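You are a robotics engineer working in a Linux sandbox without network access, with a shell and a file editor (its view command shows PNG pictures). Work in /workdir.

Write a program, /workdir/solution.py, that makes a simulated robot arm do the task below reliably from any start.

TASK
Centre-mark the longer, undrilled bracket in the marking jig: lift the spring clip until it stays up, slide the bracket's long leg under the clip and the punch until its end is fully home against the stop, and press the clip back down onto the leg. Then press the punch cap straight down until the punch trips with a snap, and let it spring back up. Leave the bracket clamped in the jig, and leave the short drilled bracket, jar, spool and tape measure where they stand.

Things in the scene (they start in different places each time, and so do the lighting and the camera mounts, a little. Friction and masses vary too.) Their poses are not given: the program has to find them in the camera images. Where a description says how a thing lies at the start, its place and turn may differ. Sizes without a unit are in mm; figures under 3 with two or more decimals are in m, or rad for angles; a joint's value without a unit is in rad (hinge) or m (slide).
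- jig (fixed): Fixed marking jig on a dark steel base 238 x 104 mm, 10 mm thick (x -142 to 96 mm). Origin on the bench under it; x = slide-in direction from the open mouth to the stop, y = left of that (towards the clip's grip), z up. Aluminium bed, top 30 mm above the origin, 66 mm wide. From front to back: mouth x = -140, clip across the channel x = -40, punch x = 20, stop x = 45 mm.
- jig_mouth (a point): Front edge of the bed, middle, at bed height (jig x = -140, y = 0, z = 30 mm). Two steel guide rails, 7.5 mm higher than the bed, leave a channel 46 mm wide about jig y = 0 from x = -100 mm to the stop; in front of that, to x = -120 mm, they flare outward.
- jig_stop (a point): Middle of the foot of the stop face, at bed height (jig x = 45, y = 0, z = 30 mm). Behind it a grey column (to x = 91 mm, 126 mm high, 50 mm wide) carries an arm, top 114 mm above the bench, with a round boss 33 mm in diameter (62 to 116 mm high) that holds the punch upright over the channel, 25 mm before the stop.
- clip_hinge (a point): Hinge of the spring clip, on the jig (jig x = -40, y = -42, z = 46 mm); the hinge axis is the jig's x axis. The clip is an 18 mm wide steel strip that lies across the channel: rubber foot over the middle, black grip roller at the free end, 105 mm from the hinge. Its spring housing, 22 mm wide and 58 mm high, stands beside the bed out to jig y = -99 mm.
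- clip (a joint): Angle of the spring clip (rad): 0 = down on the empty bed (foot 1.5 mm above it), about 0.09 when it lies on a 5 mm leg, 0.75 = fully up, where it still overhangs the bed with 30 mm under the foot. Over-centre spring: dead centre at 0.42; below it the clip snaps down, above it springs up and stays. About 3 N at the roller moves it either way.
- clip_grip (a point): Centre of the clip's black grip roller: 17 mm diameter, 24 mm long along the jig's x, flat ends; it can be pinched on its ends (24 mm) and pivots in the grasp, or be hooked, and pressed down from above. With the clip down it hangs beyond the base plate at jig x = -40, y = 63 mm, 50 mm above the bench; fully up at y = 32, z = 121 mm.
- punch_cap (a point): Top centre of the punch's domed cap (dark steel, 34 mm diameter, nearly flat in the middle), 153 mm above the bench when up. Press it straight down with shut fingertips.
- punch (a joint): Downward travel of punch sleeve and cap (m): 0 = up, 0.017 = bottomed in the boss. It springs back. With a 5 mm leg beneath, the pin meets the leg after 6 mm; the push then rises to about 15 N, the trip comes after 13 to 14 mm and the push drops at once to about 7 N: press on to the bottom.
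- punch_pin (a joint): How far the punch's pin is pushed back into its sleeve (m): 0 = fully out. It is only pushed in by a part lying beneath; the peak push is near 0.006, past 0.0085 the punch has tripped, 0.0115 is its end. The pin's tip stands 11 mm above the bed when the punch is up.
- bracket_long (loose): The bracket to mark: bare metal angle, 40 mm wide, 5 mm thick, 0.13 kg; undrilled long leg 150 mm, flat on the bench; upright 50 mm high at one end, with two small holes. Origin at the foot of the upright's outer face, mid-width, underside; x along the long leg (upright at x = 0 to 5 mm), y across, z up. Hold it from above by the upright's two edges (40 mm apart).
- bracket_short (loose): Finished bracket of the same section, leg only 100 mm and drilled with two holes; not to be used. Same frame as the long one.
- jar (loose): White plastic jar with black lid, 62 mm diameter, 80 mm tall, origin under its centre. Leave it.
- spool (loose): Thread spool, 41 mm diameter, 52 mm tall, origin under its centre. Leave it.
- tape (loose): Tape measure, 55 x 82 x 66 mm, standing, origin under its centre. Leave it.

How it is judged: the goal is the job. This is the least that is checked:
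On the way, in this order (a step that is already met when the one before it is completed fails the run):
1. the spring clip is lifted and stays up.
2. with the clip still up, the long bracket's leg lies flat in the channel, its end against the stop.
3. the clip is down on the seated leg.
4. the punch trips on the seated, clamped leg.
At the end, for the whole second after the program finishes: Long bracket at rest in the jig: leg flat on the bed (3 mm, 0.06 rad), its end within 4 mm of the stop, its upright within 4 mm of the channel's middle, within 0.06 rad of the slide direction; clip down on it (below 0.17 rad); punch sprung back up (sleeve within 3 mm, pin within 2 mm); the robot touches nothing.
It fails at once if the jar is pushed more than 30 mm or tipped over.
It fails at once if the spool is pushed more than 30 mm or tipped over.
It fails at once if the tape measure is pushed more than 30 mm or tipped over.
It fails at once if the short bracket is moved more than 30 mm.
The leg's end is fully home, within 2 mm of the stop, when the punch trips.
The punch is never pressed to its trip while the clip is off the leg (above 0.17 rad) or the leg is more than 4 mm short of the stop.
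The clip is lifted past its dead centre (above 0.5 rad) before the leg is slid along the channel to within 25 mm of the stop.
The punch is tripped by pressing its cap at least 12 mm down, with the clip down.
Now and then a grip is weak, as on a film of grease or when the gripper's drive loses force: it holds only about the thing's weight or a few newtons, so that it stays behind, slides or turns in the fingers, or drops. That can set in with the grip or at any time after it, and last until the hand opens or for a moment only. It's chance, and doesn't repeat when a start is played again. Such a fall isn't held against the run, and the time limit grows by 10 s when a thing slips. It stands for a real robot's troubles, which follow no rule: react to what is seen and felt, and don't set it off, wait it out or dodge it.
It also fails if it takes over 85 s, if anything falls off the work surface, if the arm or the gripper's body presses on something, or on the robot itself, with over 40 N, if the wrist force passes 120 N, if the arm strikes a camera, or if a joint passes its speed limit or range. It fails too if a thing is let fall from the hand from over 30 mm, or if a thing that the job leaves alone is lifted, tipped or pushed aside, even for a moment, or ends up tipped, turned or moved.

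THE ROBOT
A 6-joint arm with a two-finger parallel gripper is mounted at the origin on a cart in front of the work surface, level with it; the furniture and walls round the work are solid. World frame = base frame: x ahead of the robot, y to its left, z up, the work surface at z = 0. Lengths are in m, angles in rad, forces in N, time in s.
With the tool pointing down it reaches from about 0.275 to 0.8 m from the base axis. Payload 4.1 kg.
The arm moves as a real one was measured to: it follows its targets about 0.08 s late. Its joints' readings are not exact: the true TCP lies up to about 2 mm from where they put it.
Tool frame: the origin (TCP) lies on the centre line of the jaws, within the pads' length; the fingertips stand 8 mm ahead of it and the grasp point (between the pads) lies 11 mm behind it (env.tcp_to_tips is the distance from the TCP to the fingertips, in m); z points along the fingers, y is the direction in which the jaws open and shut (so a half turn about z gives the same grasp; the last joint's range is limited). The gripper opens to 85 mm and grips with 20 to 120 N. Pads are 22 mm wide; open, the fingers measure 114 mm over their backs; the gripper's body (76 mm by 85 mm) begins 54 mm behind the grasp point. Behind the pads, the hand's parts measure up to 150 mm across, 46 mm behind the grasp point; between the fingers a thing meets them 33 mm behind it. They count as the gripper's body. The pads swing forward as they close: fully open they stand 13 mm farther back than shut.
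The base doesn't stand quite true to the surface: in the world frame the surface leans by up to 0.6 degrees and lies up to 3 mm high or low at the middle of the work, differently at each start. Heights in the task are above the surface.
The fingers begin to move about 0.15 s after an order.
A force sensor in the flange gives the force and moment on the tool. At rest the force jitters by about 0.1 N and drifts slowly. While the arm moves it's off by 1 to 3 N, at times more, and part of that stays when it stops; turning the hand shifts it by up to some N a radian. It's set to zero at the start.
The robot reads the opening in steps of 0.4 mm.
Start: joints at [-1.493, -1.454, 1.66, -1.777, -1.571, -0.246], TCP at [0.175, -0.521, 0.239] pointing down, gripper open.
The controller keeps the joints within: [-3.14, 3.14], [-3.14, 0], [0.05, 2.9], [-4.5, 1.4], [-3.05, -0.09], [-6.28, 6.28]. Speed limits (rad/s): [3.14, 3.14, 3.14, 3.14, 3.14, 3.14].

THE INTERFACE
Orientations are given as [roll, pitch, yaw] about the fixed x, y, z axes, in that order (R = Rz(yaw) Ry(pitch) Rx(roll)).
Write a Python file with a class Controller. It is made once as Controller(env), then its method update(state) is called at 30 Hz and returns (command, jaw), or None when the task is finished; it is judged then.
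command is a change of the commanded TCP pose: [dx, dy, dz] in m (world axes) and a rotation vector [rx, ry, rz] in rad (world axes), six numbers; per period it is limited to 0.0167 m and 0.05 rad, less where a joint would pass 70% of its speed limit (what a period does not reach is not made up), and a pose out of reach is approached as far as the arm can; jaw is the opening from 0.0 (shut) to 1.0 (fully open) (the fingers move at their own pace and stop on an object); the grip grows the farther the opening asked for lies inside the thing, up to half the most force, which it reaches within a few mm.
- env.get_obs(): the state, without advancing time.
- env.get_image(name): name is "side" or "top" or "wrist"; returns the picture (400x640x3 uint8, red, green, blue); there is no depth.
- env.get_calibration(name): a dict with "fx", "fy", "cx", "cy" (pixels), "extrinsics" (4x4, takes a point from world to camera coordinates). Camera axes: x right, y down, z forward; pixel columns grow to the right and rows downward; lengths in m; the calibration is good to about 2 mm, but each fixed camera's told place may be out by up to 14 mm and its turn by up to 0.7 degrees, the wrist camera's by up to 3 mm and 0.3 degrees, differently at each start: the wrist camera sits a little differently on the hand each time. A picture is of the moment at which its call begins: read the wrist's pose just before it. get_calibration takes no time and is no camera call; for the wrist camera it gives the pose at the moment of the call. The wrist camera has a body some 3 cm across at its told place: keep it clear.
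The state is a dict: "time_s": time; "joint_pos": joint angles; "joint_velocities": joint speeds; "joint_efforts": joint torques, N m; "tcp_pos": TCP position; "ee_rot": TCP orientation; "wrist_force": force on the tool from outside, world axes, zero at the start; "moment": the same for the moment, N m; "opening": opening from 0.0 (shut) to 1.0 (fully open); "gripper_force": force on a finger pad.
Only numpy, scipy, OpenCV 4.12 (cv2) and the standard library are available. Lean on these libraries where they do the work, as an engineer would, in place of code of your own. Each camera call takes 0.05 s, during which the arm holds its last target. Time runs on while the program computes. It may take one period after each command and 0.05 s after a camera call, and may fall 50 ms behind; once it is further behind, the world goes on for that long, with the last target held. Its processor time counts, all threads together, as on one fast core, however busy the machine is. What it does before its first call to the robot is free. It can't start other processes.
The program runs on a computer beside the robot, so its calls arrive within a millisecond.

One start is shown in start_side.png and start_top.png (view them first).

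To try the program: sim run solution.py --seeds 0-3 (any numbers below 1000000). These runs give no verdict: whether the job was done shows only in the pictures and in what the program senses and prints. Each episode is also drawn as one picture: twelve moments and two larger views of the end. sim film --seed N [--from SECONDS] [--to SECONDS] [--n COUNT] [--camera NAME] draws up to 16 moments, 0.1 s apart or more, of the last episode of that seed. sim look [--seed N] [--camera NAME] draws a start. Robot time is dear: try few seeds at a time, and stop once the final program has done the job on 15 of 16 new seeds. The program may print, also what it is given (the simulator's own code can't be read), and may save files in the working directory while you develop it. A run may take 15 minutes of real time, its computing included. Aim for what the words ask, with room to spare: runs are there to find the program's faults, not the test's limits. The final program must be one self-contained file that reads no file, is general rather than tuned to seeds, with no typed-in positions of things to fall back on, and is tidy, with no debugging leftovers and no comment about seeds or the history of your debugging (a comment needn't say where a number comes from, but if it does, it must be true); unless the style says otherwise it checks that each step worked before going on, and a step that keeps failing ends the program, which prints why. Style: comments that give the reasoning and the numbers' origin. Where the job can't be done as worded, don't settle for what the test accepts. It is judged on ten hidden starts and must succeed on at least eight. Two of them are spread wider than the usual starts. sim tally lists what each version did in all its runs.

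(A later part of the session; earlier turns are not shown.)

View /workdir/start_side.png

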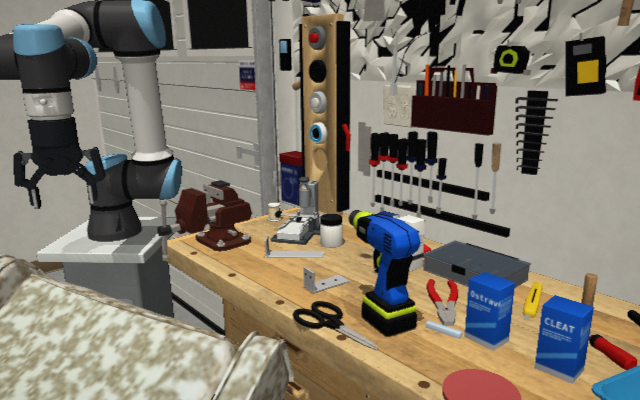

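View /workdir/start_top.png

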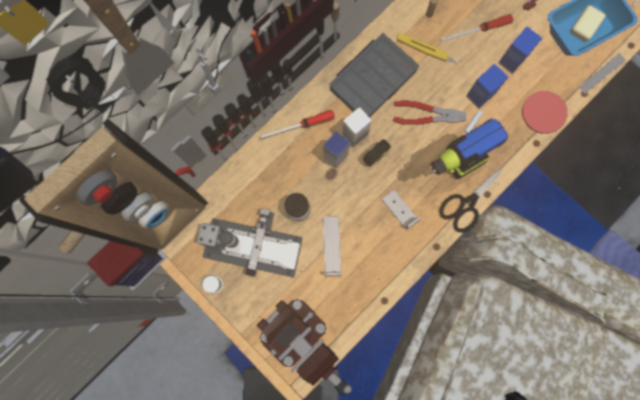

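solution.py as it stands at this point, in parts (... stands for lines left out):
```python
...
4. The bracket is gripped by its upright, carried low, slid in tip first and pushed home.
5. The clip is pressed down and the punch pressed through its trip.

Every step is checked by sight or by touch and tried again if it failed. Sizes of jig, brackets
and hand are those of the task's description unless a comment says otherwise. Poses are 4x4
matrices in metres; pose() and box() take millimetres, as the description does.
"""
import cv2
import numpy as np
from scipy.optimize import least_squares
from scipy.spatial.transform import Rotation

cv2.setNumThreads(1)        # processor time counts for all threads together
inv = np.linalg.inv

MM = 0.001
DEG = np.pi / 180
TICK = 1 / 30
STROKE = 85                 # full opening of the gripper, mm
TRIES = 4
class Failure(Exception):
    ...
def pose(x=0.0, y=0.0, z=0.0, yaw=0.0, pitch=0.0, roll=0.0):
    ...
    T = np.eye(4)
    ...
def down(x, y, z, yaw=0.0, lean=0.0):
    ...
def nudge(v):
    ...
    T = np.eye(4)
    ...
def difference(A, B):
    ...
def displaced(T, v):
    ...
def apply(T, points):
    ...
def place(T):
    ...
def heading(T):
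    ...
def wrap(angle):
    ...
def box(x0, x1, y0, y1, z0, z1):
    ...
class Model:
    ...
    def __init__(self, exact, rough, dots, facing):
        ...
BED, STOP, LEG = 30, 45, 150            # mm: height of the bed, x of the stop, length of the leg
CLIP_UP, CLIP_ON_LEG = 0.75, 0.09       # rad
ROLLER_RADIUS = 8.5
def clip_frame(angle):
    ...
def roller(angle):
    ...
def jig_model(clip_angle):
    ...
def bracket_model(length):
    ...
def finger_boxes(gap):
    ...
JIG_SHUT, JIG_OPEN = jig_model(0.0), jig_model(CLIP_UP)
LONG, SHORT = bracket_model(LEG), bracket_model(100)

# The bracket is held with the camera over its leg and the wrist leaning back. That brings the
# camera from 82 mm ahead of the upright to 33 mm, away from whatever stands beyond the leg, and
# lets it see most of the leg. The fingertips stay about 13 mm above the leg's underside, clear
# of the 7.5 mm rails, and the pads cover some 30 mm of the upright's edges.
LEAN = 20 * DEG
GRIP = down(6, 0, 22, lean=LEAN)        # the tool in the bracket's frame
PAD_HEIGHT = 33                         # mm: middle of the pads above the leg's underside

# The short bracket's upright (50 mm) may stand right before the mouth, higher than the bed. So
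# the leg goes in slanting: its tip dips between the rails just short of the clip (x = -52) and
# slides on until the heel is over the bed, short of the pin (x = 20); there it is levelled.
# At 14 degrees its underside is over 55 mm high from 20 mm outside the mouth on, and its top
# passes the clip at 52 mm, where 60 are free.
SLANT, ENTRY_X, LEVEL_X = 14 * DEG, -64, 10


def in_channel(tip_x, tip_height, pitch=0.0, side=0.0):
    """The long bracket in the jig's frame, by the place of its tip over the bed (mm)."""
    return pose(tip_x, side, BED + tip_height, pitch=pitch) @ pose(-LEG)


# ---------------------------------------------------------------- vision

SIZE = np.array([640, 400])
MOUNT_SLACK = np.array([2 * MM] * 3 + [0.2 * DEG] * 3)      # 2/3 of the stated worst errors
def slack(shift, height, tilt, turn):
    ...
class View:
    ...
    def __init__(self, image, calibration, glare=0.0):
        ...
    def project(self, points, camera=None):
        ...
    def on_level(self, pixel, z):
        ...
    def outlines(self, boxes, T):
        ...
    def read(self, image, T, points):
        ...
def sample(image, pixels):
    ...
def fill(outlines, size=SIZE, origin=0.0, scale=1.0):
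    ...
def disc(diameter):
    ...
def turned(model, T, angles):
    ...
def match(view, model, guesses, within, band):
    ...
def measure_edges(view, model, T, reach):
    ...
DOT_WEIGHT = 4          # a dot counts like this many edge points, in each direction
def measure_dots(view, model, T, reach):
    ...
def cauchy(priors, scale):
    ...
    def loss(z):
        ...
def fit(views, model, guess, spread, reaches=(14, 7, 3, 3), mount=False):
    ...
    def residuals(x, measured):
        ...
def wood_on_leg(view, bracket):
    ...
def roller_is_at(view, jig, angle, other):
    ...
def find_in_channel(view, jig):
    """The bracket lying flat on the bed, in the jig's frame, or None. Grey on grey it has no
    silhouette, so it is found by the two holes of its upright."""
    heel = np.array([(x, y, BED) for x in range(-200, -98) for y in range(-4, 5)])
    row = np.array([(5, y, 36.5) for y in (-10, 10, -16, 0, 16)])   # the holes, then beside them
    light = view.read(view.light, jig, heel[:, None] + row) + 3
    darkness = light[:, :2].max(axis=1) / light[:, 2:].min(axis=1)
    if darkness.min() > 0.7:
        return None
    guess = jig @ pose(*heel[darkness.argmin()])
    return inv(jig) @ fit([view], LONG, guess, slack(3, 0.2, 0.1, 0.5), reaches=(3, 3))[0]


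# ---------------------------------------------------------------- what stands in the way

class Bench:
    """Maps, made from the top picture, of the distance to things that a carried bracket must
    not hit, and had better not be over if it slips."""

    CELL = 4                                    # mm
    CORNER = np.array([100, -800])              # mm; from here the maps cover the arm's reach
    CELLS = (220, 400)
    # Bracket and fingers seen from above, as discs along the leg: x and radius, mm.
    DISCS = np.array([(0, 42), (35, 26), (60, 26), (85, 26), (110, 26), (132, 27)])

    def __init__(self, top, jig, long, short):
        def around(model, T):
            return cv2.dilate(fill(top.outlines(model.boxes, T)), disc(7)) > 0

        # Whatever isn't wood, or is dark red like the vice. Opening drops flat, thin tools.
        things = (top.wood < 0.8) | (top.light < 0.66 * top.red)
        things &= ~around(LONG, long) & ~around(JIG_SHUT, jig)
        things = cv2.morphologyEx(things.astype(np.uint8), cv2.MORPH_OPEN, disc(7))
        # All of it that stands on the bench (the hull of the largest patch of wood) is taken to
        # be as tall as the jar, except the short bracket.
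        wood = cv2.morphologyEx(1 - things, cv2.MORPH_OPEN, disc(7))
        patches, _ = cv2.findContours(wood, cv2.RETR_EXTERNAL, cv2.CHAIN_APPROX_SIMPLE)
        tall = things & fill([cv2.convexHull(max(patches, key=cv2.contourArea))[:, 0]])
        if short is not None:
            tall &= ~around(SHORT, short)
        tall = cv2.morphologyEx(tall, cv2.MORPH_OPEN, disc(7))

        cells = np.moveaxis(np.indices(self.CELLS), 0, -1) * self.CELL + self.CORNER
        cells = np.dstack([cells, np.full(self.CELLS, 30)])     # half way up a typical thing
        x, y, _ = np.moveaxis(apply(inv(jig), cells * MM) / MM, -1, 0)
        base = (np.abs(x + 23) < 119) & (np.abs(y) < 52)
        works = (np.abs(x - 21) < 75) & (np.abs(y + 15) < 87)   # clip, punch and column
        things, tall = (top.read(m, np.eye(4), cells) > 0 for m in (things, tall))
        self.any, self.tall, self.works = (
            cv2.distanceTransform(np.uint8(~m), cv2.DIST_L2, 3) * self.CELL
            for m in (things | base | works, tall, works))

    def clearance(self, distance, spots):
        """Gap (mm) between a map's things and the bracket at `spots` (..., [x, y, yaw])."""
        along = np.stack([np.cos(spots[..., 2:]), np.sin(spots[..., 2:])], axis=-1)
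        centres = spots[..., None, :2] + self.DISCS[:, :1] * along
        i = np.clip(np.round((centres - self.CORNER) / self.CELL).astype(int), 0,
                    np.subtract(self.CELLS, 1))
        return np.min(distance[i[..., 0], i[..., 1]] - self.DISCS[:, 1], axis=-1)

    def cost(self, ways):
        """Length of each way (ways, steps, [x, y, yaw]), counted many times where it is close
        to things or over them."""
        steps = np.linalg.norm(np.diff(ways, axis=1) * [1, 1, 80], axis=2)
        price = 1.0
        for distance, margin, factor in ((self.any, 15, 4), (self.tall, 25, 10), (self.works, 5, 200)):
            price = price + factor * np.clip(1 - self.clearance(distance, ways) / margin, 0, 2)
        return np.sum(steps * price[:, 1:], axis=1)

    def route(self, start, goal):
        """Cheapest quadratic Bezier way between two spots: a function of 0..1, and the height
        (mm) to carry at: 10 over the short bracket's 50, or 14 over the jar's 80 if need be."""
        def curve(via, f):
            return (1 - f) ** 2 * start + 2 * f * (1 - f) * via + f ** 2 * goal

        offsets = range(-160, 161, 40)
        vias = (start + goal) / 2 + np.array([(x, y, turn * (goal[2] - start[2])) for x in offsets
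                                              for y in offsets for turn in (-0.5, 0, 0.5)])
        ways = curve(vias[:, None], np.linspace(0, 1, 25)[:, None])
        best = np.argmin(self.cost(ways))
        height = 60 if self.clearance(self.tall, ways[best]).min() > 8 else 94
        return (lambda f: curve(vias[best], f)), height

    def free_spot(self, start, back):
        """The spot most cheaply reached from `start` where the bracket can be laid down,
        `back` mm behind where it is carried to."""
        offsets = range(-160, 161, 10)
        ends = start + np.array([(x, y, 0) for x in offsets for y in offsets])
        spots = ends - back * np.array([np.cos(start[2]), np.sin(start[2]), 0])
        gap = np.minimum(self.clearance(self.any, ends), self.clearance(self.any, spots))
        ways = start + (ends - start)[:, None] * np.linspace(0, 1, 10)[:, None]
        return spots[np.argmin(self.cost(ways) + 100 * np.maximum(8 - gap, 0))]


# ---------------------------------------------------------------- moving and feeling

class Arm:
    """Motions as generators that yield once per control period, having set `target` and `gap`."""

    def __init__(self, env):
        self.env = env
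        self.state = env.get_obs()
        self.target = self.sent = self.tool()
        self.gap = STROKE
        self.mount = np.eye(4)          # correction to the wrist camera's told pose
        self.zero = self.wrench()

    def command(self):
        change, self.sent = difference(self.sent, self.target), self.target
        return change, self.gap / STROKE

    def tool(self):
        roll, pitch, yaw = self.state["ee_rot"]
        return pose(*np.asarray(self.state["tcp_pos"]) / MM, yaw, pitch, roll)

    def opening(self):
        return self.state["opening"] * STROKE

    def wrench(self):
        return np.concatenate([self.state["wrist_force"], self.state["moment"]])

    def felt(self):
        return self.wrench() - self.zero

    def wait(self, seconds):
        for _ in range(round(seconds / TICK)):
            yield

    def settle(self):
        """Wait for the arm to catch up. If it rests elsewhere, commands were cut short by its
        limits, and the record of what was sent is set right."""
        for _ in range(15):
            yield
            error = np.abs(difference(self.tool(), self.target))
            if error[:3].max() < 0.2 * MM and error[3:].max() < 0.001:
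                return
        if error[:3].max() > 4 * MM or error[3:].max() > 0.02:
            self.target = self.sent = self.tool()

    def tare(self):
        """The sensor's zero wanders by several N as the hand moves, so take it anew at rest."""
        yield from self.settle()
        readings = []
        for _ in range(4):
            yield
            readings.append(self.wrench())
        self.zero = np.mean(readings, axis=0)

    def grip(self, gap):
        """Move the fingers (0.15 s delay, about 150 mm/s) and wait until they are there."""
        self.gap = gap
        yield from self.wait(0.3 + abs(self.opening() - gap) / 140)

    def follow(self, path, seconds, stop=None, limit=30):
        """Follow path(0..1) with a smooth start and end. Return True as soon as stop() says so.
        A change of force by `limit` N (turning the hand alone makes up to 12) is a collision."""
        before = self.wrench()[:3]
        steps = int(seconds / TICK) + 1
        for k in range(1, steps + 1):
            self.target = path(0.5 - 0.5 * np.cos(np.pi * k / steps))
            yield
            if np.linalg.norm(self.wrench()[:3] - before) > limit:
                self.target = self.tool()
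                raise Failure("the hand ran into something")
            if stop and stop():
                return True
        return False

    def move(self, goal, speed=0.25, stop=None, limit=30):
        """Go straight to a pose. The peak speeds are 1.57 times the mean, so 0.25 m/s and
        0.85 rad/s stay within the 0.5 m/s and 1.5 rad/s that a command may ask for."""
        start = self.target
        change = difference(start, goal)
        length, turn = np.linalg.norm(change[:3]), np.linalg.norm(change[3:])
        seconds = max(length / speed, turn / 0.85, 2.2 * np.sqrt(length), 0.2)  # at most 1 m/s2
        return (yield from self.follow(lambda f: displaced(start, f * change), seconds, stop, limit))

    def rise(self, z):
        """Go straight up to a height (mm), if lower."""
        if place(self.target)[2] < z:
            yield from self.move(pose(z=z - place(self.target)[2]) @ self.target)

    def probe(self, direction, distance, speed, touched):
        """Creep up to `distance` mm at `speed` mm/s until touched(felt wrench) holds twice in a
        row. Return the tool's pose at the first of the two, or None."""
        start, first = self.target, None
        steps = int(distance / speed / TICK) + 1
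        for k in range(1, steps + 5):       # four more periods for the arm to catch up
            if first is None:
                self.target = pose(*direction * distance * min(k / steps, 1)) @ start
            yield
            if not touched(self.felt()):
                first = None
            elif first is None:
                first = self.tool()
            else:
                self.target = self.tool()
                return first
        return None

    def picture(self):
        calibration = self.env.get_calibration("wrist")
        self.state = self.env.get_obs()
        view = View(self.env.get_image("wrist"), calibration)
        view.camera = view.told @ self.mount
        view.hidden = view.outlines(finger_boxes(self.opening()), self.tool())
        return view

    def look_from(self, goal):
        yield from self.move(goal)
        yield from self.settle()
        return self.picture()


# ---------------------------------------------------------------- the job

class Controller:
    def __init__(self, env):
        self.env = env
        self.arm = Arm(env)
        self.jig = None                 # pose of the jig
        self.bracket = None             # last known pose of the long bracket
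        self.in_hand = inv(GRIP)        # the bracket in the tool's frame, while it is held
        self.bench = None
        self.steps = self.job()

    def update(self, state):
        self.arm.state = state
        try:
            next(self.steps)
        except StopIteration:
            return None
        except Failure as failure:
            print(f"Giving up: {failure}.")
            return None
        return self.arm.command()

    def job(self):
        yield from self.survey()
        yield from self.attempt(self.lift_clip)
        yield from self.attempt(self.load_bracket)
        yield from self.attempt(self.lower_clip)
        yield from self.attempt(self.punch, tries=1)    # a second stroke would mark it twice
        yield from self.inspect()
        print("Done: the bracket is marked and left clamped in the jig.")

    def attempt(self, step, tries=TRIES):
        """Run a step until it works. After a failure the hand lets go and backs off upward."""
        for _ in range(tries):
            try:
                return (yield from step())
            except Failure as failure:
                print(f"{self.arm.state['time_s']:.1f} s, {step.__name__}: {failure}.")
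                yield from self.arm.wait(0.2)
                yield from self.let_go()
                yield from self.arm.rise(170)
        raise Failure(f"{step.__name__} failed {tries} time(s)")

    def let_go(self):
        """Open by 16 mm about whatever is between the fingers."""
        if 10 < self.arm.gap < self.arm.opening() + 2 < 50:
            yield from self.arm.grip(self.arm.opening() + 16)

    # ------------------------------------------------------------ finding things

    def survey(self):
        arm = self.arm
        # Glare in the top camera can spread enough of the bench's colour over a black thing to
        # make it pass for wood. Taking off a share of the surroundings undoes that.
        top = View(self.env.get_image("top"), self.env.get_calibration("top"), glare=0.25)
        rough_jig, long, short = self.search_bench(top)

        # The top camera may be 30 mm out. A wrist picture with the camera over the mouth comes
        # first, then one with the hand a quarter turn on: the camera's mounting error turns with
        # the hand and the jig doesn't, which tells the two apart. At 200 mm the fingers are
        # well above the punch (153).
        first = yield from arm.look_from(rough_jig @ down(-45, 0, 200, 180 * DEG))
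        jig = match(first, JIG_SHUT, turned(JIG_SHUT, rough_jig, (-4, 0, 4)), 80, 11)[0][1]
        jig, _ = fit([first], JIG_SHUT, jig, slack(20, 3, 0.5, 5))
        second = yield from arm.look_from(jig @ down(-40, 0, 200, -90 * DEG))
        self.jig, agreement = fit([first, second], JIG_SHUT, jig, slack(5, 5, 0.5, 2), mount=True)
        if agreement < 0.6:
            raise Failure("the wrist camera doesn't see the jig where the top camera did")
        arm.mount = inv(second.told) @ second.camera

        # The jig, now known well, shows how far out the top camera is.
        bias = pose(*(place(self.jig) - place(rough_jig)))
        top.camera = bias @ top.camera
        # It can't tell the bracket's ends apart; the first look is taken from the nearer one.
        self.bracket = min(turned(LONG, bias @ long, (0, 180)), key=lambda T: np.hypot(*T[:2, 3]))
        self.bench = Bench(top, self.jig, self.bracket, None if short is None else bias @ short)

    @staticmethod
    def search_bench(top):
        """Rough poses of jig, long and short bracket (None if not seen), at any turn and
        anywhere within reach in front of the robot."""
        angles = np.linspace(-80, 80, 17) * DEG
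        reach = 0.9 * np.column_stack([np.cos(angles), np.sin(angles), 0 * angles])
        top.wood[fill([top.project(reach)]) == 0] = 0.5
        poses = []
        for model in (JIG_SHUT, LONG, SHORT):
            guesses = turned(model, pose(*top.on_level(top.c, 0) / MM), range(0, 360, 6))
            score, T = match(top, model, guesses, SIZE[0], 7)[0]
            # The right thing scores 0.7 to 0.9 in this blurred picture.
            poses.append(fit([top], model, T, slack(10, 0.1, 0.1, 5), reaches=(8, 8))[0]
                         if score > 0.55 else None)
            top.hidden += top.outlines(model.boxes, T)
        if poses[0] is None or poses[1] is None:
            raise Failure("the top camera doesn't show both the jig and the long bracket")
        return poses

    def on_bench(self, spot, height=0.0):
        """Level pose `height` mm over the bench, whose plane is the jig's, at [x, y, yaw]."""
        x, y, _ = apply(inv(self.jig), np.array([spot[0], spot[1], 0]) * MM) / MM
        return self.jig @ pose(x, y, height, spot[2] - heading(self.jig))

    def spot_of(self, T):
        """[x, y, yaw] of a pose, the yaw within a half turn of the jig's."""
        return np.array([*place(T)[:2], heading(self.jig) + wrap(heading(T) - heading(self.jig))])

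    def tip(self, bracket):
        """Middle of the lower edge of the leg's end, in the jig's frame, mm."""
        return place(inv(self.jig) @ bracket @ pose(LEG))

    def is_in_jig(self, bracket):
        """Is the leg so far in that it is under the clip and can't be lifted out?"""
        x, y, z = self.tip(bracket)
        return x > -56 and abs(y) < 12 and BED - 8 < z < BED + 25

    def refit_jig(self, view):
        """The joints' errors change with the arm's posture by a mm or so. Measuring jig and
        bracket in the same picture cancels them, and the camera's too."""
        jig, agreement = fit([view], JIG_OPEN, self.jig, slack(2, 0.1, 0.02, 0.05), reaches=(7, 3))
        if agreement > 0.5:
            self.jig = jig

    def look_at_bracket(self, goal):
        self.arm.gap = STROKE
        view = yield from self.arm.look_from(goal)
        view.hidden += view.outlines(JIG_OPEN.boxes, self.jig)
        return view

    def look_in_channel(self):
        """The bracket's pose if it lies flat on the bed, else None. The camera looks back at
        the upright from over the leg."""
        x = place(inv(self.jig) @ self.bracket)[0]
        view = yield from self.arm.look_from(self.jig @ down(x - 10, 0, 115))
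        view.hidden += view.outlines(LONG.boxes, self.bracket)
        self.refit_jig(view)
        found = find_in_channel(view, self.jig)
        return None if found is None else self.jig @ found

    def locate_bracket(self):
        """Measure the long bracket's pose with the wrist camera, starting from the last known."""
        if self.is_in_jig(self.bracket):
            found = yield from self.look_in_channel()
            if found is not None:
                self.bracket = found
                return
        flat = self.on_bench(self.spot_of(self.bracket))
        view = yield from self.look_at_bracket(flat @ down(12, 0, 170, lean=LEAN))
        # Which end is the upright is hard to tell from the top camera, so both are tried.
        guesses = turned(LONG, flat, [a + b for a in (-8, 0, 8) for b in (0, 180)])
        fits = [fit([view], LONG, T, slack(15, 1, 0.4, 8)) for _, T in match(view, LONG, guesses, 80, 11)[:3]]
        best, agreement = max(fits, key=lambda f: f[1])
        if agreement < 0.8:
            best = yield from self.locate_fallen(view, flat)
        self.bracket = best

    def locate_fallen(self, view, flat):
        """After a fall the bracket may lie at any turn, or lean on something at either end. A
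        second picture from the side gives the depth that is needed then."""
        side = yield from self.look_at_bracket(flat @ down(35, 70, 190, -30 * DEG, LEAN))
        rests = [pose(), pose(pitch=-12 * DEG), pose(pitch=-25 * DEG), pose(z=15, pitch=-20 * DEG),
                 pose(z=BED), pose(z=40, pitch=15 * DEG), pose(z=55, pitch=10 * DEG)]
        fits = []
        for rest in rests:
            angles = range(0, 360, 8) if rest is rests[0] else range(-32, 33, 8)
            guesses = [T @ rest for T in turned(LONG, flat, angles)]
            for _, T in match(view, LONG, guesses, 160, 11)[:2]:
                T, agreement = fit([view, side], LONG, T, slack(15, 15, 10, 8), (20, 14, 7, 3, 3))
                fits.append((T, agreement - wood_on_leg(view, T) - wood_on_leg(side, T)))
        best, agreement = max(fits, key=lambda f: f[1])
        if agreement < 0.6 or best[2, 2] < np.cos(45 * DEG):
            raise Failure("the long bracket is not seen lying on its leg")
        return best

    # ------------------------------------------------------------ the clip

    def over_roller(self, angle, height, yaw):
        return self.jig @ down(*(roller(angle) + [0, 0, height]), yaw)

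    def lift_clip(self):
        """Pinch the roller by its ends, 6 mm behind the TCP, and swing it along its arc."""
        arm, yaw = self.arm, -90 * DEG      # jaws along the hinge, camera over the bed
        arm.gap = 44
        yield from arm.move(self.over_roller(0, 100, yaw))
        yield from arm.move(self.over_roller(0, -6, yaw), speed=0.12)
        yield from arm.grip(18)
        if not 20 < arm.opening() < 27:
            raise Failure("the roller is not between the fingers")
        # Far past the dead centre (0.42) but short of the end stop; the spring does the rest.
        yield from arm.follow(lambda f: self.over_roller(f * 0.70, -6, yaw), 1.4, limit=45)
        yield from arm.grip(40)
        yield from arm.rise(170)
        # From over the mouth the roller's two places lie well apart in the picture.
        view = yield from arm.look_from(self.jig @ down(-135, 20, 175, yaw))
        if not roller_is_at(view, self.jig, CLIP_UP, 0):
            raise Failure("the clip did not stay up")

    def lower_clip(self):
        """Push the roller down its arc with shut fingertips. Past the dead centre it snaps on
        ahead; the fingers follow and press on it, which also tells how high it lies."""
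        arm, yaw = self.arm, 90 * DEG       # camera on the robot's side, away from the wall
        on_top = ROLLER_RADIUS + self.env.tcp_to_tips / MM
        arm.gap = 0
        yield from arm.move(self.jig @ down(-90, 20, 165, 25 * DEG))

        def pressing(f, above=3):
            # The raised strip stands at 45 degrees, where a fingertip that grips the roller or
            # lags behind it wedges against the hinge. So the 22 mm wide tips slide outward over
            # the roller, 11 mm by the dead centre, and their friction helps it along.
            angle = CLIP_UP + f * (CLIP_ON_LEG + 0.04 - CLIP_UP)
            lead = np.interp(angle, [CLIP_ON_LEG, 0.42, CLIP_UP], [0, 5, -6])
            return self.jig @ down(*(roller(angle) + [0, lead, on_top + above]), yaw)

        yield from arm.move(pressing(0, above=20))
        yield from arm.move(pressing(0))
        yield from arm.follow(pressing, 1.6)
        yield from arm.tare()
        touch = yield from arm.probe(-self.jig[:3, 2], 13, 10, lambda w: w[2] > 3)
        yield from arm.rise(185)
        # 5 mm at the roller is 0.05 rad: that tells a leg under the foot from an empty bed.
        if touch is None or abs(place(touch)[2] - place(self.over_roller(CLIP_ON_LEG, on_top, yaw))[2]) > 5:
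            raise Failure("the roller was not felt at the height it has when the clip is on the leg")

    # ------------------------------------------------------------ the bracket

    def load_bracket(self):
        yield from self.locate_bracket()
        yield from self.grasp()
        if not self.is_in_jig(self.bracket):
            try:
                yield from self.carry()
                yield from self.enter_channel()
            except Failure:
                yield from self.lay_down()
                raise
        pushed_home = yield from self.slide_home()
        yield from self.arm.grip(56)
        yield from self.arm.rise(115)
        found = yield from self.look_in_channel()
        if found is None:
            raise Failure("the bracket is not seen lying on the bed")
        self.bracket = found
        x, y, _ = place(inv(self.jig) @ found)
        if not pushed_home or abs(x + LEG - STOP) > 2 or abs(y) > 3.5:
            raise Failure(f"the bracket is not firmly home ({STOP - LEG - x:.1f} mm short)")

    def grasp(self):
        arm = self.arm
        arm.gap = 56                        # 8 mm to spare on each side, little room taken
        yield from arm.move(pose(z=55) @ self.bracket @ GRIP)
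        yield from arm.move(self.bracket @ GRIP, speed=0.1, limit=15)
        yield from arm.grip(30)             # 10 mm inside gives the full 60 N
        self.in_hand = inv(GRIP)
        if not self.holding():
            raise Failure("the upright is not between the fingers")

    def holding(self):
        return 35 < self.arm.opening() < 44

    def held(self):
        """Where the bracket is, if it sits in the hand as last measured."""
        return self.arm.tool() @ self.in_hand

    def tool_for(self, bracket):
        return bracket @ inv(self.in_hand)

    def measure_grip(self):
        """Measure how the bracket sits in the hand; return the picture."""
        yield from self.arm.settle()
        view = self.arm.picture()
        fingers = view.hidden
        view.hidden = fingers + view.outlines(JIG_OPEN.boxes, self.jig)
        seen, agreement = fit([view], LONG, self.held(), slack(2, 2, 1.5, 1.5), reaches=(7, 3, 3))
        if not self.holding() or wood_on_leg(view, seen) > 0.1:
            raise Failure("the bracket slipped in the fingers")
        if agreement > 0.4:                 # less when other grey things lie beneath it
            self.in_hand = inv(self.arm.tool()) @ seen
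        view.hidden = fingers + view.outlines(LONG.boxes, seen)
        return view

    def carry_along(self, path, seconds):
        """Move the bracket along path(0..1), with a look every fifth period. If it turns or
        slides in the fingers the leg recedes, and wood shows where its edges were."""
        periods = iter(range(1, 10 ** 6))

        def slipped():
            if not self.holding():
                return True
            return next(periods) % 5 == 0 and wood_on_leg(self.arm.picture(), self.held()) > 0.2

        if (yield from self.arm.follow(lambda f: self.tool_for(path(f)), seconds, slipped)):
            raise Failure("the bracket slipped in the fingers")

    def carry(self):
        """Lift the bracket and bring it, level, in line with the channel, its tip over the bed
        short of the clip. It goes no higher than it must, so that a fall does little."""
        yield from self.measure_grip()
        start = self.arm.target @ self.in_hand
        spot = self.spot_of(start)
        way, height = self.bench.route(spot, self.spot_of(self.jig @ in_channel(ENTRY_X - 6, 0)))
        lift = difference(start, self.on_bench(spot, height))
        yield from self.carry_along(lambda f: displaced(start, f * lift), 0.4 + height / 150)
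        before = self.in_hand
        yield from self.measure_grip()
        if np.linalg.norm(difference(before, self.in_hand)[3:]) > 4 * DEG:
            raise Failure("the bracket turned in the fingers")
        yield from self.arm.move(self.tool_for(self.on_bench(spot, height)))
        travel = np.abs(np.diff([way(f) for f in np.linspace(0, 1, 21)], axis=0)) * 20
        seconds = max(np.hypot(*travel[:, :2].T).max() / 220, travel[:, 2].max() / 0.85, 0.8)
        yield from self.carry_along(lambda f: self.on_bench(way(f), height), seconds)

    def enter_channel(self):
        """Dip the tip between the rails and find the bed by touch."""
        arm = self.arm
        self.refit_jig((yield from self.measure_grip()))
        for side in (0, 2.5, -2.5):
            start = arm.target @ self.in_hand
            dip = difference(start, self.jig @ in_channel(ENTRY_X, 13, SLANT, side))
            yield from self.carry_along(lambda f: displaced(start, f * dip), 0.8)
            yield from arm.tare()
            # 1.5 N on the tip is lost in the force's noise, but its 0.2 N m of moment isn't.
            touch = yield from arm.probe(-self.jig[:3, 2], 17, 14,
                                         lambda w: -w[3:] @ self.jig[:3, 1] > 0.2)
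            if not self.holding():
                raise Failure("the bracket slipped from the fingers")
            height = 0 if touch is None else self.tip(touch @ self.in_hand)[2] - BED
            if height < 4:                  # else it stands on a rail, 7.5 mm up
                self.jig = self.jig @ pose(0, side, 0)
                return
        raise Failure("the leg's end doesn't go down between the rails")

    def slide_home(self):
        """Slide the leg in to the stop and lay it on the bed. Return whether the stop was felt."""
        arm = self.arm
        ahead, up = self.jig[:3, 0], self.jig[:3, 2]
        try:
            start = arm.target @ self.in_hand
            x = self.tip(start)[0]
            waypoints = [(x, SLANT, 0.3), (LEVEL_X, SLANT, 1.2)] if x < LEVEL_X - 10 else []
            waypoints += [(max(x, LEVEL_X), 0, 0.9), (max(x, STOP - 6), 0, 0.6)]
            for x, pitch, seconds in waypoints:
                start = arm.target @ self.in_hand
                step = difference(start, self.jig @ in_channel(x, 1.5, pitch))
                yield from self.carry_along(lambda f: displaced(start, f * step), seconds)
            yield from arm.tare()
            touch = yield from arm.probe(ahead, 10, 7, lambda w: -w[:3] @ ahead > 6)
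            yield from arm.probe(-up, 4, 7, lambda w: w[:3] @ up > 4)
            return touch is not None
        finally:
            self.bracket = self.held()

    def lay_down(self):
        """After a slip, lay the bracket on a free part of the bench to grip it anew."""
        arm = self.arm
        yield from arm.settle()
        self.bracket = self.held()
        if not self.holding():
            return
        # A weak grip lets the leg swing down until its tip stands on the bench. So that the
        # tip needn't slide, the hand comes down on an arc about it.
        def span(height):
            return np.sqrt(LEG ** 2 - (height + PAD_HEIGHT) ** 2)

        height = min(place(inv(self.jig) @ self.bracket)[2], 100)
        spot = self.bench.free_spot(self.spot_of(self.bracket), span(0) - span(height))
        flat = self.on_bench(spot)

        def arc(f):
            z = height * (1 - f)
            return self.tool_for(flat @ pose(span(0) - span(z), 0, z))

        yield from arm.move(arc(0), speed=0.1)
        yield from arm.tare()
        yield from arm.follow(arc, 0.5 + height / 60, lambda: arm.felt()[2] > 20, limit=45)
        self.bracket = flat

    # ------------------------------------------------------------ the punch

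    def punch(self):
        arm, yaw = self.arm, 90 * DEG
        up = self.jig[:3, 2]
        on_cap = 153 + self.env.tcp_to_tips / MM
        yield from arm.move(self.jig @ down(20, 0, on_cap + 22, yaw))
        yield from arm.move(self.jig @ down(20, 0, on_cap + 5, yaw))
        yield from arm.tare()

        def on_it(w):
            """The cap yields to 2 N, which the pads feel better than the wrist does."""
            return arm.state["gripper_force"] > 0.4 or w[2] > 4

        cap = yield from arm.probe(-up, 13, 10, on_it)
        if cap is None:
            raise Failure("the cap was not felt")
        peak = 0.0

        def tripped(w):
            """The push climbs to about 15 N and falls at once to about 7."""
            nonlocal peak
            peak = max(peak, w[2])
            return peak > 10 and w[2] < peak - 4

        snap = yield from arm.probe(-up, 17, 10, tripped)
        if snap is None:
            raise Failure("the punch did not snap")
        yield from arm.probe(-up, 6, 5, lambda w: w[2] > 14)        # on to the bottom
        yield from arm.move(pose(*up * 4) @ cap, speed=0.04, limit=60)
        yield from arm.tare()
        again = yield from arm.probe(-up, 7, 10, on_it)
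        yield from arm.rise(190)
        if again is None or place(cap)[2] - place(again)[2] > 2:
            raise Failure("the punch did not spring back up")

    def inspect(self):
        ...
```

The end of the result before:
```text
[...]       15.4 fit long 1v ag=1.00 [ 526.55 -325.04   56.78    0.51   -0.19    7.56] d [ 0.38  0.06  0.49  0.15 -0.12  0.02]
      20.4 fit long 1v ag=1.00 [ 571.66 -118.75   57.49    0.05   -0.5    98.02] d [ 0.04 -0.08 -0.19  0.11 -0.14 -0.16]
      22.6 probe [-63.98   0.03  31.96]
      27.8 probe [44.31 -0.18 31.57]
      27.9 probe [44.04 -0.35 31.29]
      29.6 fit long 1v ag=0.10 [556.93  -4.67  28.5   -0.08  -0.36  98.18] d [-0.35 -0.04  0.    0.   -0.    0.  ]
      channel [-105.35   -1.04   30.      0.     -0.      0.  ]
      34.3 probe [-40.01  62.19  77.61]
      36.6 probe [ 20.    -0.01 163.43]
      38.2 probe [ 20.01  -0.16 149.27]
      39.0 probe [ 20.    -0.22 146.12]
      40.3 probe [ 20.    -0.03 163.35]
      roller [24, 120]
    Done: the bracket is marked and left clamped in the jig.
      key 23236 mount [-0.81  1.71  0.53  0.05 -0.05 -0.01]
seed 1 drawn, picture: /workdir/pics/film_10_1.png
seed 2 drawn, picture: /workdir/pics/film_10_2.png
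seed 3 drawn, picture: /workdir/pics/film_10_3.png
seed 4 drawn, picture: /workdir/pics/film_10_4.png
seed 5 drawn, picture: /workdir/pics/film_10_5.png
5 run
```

```bash
cd /workdir; python3 - <<'E'
s=open('solution.py').read()
def rep(a,b):
    global s
    assert s.count(a)==1,(s.count(a),a); s=s.replace(a,b)
rep('''GRIP = down(6, 0, 22, lean=LEAN)        # the tool in the bracket's frame
PAD_HEIGHT = 33                         # mm: middle of the pads above the leg's underside
''','''PAD_HEIGHT = 33                         # mm: the grasp point above the leg's underside
''')
rep('''

def in_channel(''','''

def grip_pose(lean):
    """The tool in the bracket's frame; the TCP is 11 mm ahead of the grasp point."""
    return down(2.5, 0, PAD_HEIGHT, lean=lean) @ pose(z=11)


def in_channel(''')
rep('''def in_channel(tip_x, tip_height, pitch=0.0, side=0.0):''','''def in_channel(tip_x, tip_height, pitch=0.0, side=0.0):''')
rep('''    guess = jig @ pose(*heel[darkness.argmin()])
    return inv(jig)''','''    guess = jig @ pose(*heel[darkness.argmin()])
    # The holes' spacing gives their distance, roughly: enough to see a heel that is propped up.
    free, _ = fit([view], LONG, guess, slack(15, 15, 0.1, 0.5), reaches=(5, 3))
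    if abs(place(inv(jig) @ free)[2] - BED) > 12:
        return None
    return inv(jig)''')
rep('''        self.in_hand = inv(GRIP)        # the bracket in the tool's frame, while it is held
''','''        self.as_gripped = None          # the bracket in the tool's frame as it was gripped,
        self.in_hand = None             # and as it was last measured
''')
a=s.index("    def load_bracket(self):"); b=s.index("    # ------------------------------------------------------------ the punch")
s=s[:a]+'''    def load_bracket(self):
        yield from self.locate_bracket()
        yield from self.grasp()
        try:
            bed = 0.0
            if not self.is_in_jig(self.bracket):
                yield from self.carry()
                bed = yield from self.enter_channel()
            pushed_home = yield from self.slide_home(bed)
        except Failure:
            yield from self.lay_down()
            raise
        self.bracket = self.held()
        yield from self.let_go()
        yield from self.arm.rise(115)
        found = yield from self.look_in_channel()
        if found is None:
            raise Failure("the bracket is not seen lying on the bed")
        self.bracket = found
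        x, y, _ = self.tip(found)
        # Sight is good to about 0.8 mm here; it is the firm push that says "fully home".
        if not pushed_home or abs(x - STOP) > 1.8 or abs(y) > 3.5:
            raise Failure(f"the leg was not firmly pushed home (seen {STOP - x:.1f} mm short)")

    def grasp(self):
        arm = self.arm
        # A bracket that has come to lie tip up is taken with that much less lean.
        grip = grip_pose(LEAN - np.clip(np.arcsin(self.bracket[2, 0]), 0, LEAN))
        arm.gap = 56                        # 8 mm to spare on each side, little room taken
        yield from arm.move(pose(z=55) @ self.bracket @ grip)
        yield from arm.move(self.bracket @ grip, speed=0.1, limit=15)
        yield from arm.grip(30)             # 10 mm inside gives the full 60 N
        self.in_hand = self.as_gripped = inv(grip)
        if self.lost():
            raise Failure("the upright is not between the fingers")

    def lost(self):
        """The 40 mm upright reads as 39 in a full grip; empty fingers close to 30."""
        return not 35 < self.arm.opening() < 46

    def held(self):
        """Where the bracket is, if it sits in the hand as last measured."""
        return self.arm.tool() @ self.in_hand

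    def tool_for(self, bracket):
        return bracket @ inv(self.in_hand)

    def measure_grip(self):
        """Measure how the bracket sits in the hand, and return the picture."""
        yield from self.arm.settle()
        view = self.arm.picture()
        fingers = view.hidden
        view.hidden = fingers + view.outlines(JIG_OPEN.boxes, self.jig)
        # Between the pads it can slide or pitch, but hardly roll or move sideways.
        spread = slack(3, 3, 0.7, 1.5) * [1, 0.6, 1, 1, 4, 1]
        seen, agreement = fit([view], LONG, self.held(), spread, reaches=(10, 5, 3))
        if self.lost() or wood_on_leg(view, seen) > 0.1:
            raise Failure("the bracket slipped in the fingers")
        if agreement > 0.4:                 # less when other grey things lie beneath it
            self.in_hand = inv(self.arm.tool()) @ seen
        view.hidden = fingers + view.outlines(LONG.boxes, seen)
        return view

    def shift_bracket(self, goal, seconds, stop):
        """Move the held bracket straight to a pose; fail if stop() says that it has slipped."""
        start = self.arm.target @ self.in_hand
        change = difference(start, goal)
        if (yield from self.arm.follow(lambda f: self.tool_for(displaced(start, f * change)),
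                                       seconds, stop)):
            raise Failure("the bracket slipped in the fingers")

    def carry(self):
        """Lift the bracket and bring it, level, in line with the channel, its tip over the bed
        short of the clip. It goes no higher than it must, so that a fall does little."""
        arm = self.arm
        periods = count(1)

        def slipped():
            """Look every fifth period. If the bracket turns or slides in the fingers its leg
            recedes from the camera, and wood shows where the leg's edges were."""
            return self.lost() or (next(periods) % 5 == 0
                                   and wood_on_leg(arm.picture(), self.held()) > 0.2)

        yield from self.measure_grip()
        spot = self.spot_of(self.held())
        way, height = self.bench.route(spot, self.spot_of(self.jig @ in_channel(ENTRY_X - 6, 0)))
        yield from self.shift_bracket(self.on_bench(spot, height), 0.4 + height / 150, slipped)
        before = self.in_hand
        yield from self.measure_grip()
        if np.linalg.norm(difference(before, self.in_hand)[3:]) > 4 * DEG:
            raise Failure("the bracket turned in the fingers")
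        yield from self.shift_bracket(self.on_bench(spot, height), 0.2, self.lost)

        rate = np.abs(np.diff([way(f) for f in np.linspace(0, 1, 21)], axis=0)) * 20
        seconds = max(np.hypot(*rate[:, :2].T).max() / 250, rate[:, 2].max() / 0.85, 0.8)
        if (yield from arm.follow(lambda f: self.tool_for(self.on_bench(way(f), height)),
                                  seconds, slipped)):
            # A tip that has sunk into the channel's mouth is best pushed on, not dragged back.
            x, y, _ = self.tip(arm.target @ self.in_hand)
            if self.lost() or x < -120 or abs(y) > 6:
                raise Failure("the bracket slipped in the fingers")

    def enter_channel(self):
        """Dip the tip between the rails. Return how much higher (mm) the bed is felt than seen.
        From here on the tip is over the bed, so a grip that lets it sink does no harm."""
        arm, up = self.arm, self.jig[:3, 2]
        self.refit_jig((yield from self.measure_grip()))
        yield from self.shift_bracket(self.jig @ in_channel(ENTRY_X, 13, SLANT), 0.8, self.lost)
        yield from self.measure_grip()
        for side in (0, 2.5, -2.5):
            above = self.jig @ in_channel(ENTRY_X, 12, SLANT, side)
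            yield from self.shift_bracket(above, 0.3, self.lost)
            yield from arm.tare()
            # 1.5 N on the tip is lost in the force's noise, but its 0.2 N m of moment isn't.
            touch = yield from arm.probe(-up, 16, 14, lambda w: -w[3:] @ self.jig[:3, 1] > 0.2)
            height = 0 if touch is None else self.tip(touch @ self.in_hand)[2] - BED
            if height < 4.5:                # else it stands on a rail, 7.5 mm up
                self.jig = self.jig @ pose(0, side, 0)
                return max(height, 0)
        raise Failure("the leg's end doesn't go down between the rails")

    def slide_home(self, bed):
        """Slide the leg in, 1.5 mm over the bed (6 are free under the pin), push it against the
        stop and set it down. Return whether the stop was felt."""
        arm, ahead, up = self.arm, self.jig[:3, 0], self.jig[:3, 2]
        x = self.tip(self.held())[0]
        legs = [(x, SLANT, 0.4), (LEVEL_X, SLANT, 1.1)] if x < LEVEL_X - 10 else []
        legs += [(max(x, LEVEL_X), 0, 0.9), (STOP - 6, 0, 0.6)]
        for x, pitch, seconds in legs:
            yield from self.shift_bracket(self.jig @ in_channel(x, bed + 1.5, pitch), seconds, self.lost)
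        yield from arm.tare()
        touch = yield from arm.probe(ahead, 10, 7, lambda w: -w[:3] @ ahead > 6)
        yield from arm.probe(-up, bed + 4, 7, lambda w: w[:3] @ up > 4)
        return touch is not None

    def lay_down(self):
        """After a slip, lay the bracket on a free part of the bench, to be gripped anew. One
        that is already under the clip is left to lie on the bed."""
        arm = self.arm
        yield from arm.settle()
        self.in_hand = self.as_gripped
        self.bracket = self.held()
        if self.lost() or self.is_in_jig(self.bracket):
            return

        # A weak grip lets the leg swing down until its tip stands on the bench. So that the
        # tip needn't slide, the hand comes down on an arc about it.
        def setback(z):
            return np.sqrt(LEG ** 2 - PAD_HEIGHT ** 2) - np.sqrt(LEG ** 2 - (z + PAD_HEIGHT) ** 2)

        def arc(f):
            z = height * (1 - f)
            return self.tool_for(flat @ pose(setback(z), 0, z))

        here = self.spot_of(self.bracket)
        height = np.clip(place(inv(self.jig) @ self.bracket)[2], 0, 100)
        flat = self.on_bench(self.bench.free_spot(here, setback(height)))
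        yield from arm.move(self.tool_for(self.on_bench(here, height)))
        yield from arm.move(arc(0), speed=0.1, stop=self.lost)
        self.bracket = self.held()
        if not self.lost():
            yield from arm.tare()
            yield from arm.follow(arc, 0.5 + height / 70, lambda: arm.felt()[2] > 20, limit=45)
            self.bracket = flat

'''+s[b:]
rep("import cv2\n","from itertools import count\n\nimport cv2\n")
rep("on_cap + 5, yaw))","on_cap + 7, yaw))")
rep("arm.probe(-up, 13, 10, on_it)","arm.probe(-up, 14, 10, on_it)")
open('solution.py','w').write(s)
E
cat > sab.py <<'E'


# (phase, mode): phase is a test on the controller; mode is 'weak' or 'drop'
def _tip(c): return c.tip(c.held())
PH={'grip':lambda c:True,
    'carry':lambda c:place(inv(c.jig)@c.held())[2]>55 and np.linalg.norm(place(c.held())[:2]-place(c.bracket)[:2])>25,
    'mouth':lambda c:_tip(c)[0]>-85 and abs(_tip(c)[1])<5,
    'slide':lambda c:_tip(c)[0]>-55 and abs(_tip(c)[1])<5,
    'late':lambda c:_tip(c)[0]>-20 and abs(_tip(c)[1])<5}
def sabotage(s,r):
    ph,mode=PLAN[s.key] if s.key in PLAN else PLAN['*']
    if s.sab is None and s.arm.gap==30 and s.in_hand is not None and PH[ph](s):
        s.sab=NOW[0]; s.g=39.9; print(f'  {NOW[0]:.1f} SABOTAGE',ph,mode)
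    if s.sab is not None and s.sab>0:
        if s.arm.gap!=30 or mode=='drop' and NOW[0]>s.sab+.25 or mode=='blip' and NOW[0]>s.sab+.5: s.sab=-1
        elif mode=='drop': return r[0],44/85
        else:
            gf=s.arm.state['gripper_force']
            if NOW[0]>s.sab+.25: s.g+=np.clip((gf-1.8)*.002,-.01,.02)
            return r[0],s.g/85
    return r
Controller.sabotage=sabotage
E
cat solution.py dbg.py sab.py > dev.py; echo "PLAN={'18247':('grip','weak'),'12791':('carry','weak'),'*':('carry','drop')}" >> dev.py; sim run dev.py --seeds 1-3
```

```text
seed 1: ran (46.94 s, 0.44 s of it while the program computed)
  peaks (forces smoothed over 0.04 s; joint_speed as a share of its limit): {'wrist_N': 17.97, 'joint_speed': 0.42}
  printed:
      roller [12, 73]
      11.8 fit long 1v ag=0.74 [ 634.14 -280.39    2.78    0.38   -0.45 -175.54] d [-3.76 -0.23  0.3   0.   -0.08 -0.59]
      13.6 SABOTAGE grip weak
      13.8 fit long 1v ag=1.00 [ 491.06 -291.43    3.14   -0.39    0.44    4.44] d [-0.12  0.2  -0.37 -0.02 -0.08 -0.03]
      route h 60 clear tall 28.0 any [ 24.  35.  44.  51.  49.  49.  50.  39.   7. -23. -27. -27.]
    15.8 s, load_bracket: the bracket slipped in the fingers.
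      17.6 fit long 1v ag=0.73 [ 634.6  -280.27    2.8     0.38   -0.45 -175.52] d [ 0.21 -0.1   0.24  0.   -0.07  0.02]
      19.9 fit long 1v ag=1.00 [ 491.14 -291.38    3.01   -0.43    0.37    4.42] d [ 0.08  0.28 -0.67 -0.04 -0.14 -0.04]
      route h 60 clear tall 28.0 any [ 24.  35.  44.  49.  49.  53.  50.  39.   7. -23. -27. -27.]
      21.1 fit long 1v ag=1.00 [ 491.25 -290.95   63.08   -0.37    0.58    4.4 ] d [-0.23  0.   -0.25  0.01  0.19 -0.02]
      24.2 fit long 1v ag=1.00 [ 577.47 -125.4    61.68    0.48    0.47  109.3 ] d [-0.02 -0.13 -0.04  0.    0.21  0.13]
      25.2 fit long 1v ag=1.00 [ 573.77 -114.93   80.23    0.44   13.97  109.19] d [ 0.08  0.13 -0.74 -0.01 -0.26 -0.14]
      26.8 probe [-63.98   0.01  28.74]
      31.1 probe [44.28 -0.01 31.33]
      31.5 probe [43.82 -0.14 29.57]
      33.1 fit long 1v ag=0.09 [539.94 -16.96  32.45   0.46   0.26 109.2 ] d [0.74 0.36 1.21 0.   0.   0.  ]
      33.1 fit long 1v ag=0.10 [540.05 -17.4   31.24   0.46   0.26 109.2 ] d [ 0.29  0.38  0.   -0.    0.    0.  ]
      channel [-105.71   -0.62   30.     -0.      0.      0.  ]
      38.0 probe [-40.01  62.19  75.33]
      40.8 probe [ 19.98  -0.03 161.23]
      42.3 probe [ 19.97  -0.15 147.3 ]
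      43.1 probe [ 19.97  -0.21 144.08]
      44.4 probe [ 19.98  -0.03 161.43]
      roller [43, 166]
    Done: the bracket is marked and left clamped in the jig.
      key 18247 mount [ 1.64 -0.94 -0.38  0.18  0.04 -0.  ]
seed 2: ran (47.51 s, 0.44 s of it while the program computed)
  peaks (forces smoothed over 0.04 s; joint_speed as a share of its limit): {'wrist_N': 16.84, 'joint_speed': 0.42}
  printed:
      roller [15, 130]
      11.4 fit long 1v ag=0.73 [ 724.9  -312.61   -2.18   -0.45   -0.21  178.86] d [-0.38 -0.28  0.8   0.01 -0.19 -0.23]
      13.3 fit long 1v ag=1.00 [ 583.12 -309.5    -0.43    0.42   -0.86   -1.33] d [ 0.29  0.31  1.21 -0.02 -0.51 -0.12]
      route h 60 clear tall 10.0 any [  4.  13.  18.  18.  13.   7.   0. -15. -26. -37. -42. -37.]
      14.5 fit long 1v ag=1.00 [ 582.54 -309.84   56.53    0.44    0.68   -1.25] d [-0.52  0.06 -0.41 -0.02  0.63  0.07]
      15.5 SABOTAGE carry weak
    18.0 s, load_bracket: the bracket slipped in the fingers.
      19.8 fit long 1v ag=0.69 [ 678.28 -299.07   -2.33   -0.41    0.12 -151.01] d [ 1.42  2.13  0.49 -0.   -0.09 -2.48]
      21.7 fit long 1v ag=1.00 [ 563.1  -362.83   -1.02    0.37   -0.75   29.11] d [ 0.39  0.23  1.18  0.02 -0.16  0.1 ]
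      route h 60 clear tall 10.0 any [ 28.  18.  11.   7.   2. -11. -22. -26. -37. -42. -42. -37.]
      22.9 fit long 1v ag=1.00 [ 562.66 -363.43   56.23    0.38    0.3    29.17] d [-0.44  0.06 -0.25 -0.03  0.5   0.05]
      25.4 fit long 1v ag=0.80 [ 511.66 -254.17   57.4     0.19   -0.58   70.73] d [ 0.1  -0.03 -0.04 -0.   -0.15  0.05]
      26.3 fit long 1v ag=0.76 [ 515.72 -244.7    76.94    0.17   12.91   70.69] d [-1.54  0.01 -0.23 -0.01 -0.63 -0.04]
      27.7 probe [-63.99   0.03  32.39]
      31.8 probe [42.81 -0.03 33.6 ]
      32.2 probe [42.26 -0.24 31.48]
      33.7 fit long 1v ag=0.11 [ 550.79 -145.59   29.15    0.17   -0.43   70.65] d [ 0.25  0.25  0.77 -0.    0.   -0.01]
      33.7 fit long 1v ag=0.11 [ 550.69 -145.84   28.38    0.17   -0.43   70.65] d [-0.04  0.26  0.   -0.   -0.   -0.01]
      channel [-105.04   -0.74   30.     -0.     -0.     -0.01]
      38.6 probe [-40.    62.18  76.33]
      41.2 probe [ 20.01  -0.02 162.18]
      42.8 probe [ 20.05  -0.18 148.19]
      43.7 probe [ 20.05  -0.26 144.95]
      44.9 probe [ 20.02  -0.04 162.12]
      roller [25, 156]
    Done: the bracket is marked and left clamped in the jig.
      key 12791 mount [-0.91 -1.75 -0.61  0.17 -0.05 -0.01]
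seed 3: ran (52.65 s, 0.4 s of it while the program computed)
  peaks (forces smoothed over 0.04 s; joint_speed as a share of its limit): {'wrist_N': 18.01, 'joint_speed': 0.41}
  printed:
      roller [36, 170]
      11.7 fit long 1v ag=0.73 [ 653.45 -307.93   -0.3    -0.1     0.41  166.44] d [-0.73 -0.01  0.32 -0.   -0.08 -0.59]
      14.1 fit long 1v ag=1.00 [ 515.   -275.1    -1.57    0.1    -0.6   -13.55] d [ 0.11 -0.46 -0.19  0.01  0.    0.01]
      route h 60 clear tall 22.0 any [ 19.  42.  28.  22.  26.  47.  50.  28.   4. -23. -27. -27.]
      15.2 fit long 1v ag=0.99 [ 514.33 -275.04   57.91    0.1    -0.29  -13.55] d [-0.13 -0.01  0.   -0.    0.19 -0.  ]
      17.0 SABOTAGE carry drop
    17.6 s, load_bracket: the bracket slipped in the fingers.
      21.0 fit long 1v ag=1.00 [ 502.79 -197.48   -1.71   -0.34   -0.43   45.82] d [ 0.07 -0.52 -0.07  0.03 -0.04  0.29]
      route h 60 clear tall 30.0 any [ 19.  19.  19.  15.  11.   4.  -4. -16. -27. -27. -27. -27.]
    23.0 s, load_bracket: the bracket slipped in the fingers.
      24.8 fit long 1v ag=0.69 [ 596.03 -101.45   -1.      0.37    0.29 -134.16] d [-0.73 -0.3   0.21  0.   -0.04  0.31]
      27.1 fit long 1v ag=1.00 [ 503.44 -197.86   -1.73   -0.38   -0.41   46.09] d [ 0.39 -0.52 -0.17  0.03  0.02  0.25]
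      route h 60 clear tall 30.0 any [ 19.  19.  19.  15.  11.   4.  -4. -16. -27. -27. -27. -27.]
      28.3 fit long 1v ag=1.00 [ 502.87 -197.98   57.64   -0.35   -0.2    46.11] d [-0.12 -0.04 -0.17  0.02  0.13  0.02]
      29.9 fit long 1v ag=0.99 [ 559.39 -137.97   58.37   -0.48    0.17   92.73] d [-0.17 -0.    0.04  0.01  0.13  0.04]
      30.9 fit long 1v ag=0.98 [ 559.81 -126.07   77.94   -0.53   13.98   92.65] d [ 0.37 -0.02  0.43 -0.03 -0.02  0.01]
      32.4 probe [-63.98   0.    29.22]
      36.8 probe [44.54 -0.06 31.26]
      36.9 probe [44.2  -0.18 30.79]
      38.5 fit long 1v ag=0.10 [555.6  -22.91  28.79  -0.5    0.04  92.72] d [ 0.6  -0.44  0.47 -0.    0.   -0.01]
      38.5 fit long 1v ag=0.10 [555.6  -23.09  28.32  -0.5    0.04  92.71] d [ 0.42 -0.43 -0.    0.    0.   -0.02]
      channel [-105.58   -0.43   30.      0.      0.     -0.02]
      43.6 probe [-40.01  62.19  74.68]
      46.4 probe [ 20.    -0.02 160.57]
      48.0 probe [ 20.01  -0.19 146.8 ]
      48.9 probe [ 20.02  -0.25 143.36]
      50.1 probe [ 20.    -0.02 160.77]
      roller [19, 77]
    Done: the bracket is marked and left clamped in the jig.
      key 34016 mount [ 0.38 -0.22 -0.06  0.06 -0.03 -0.01]
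seed 1 drawn, picture: /workdir/pics/film_13_1.png
seed 2 drawn, picture: /workdir/pics/film_13_2.png
seed 3 drawn, picture: /workdir/pics/film_13_3.png
3 run
```

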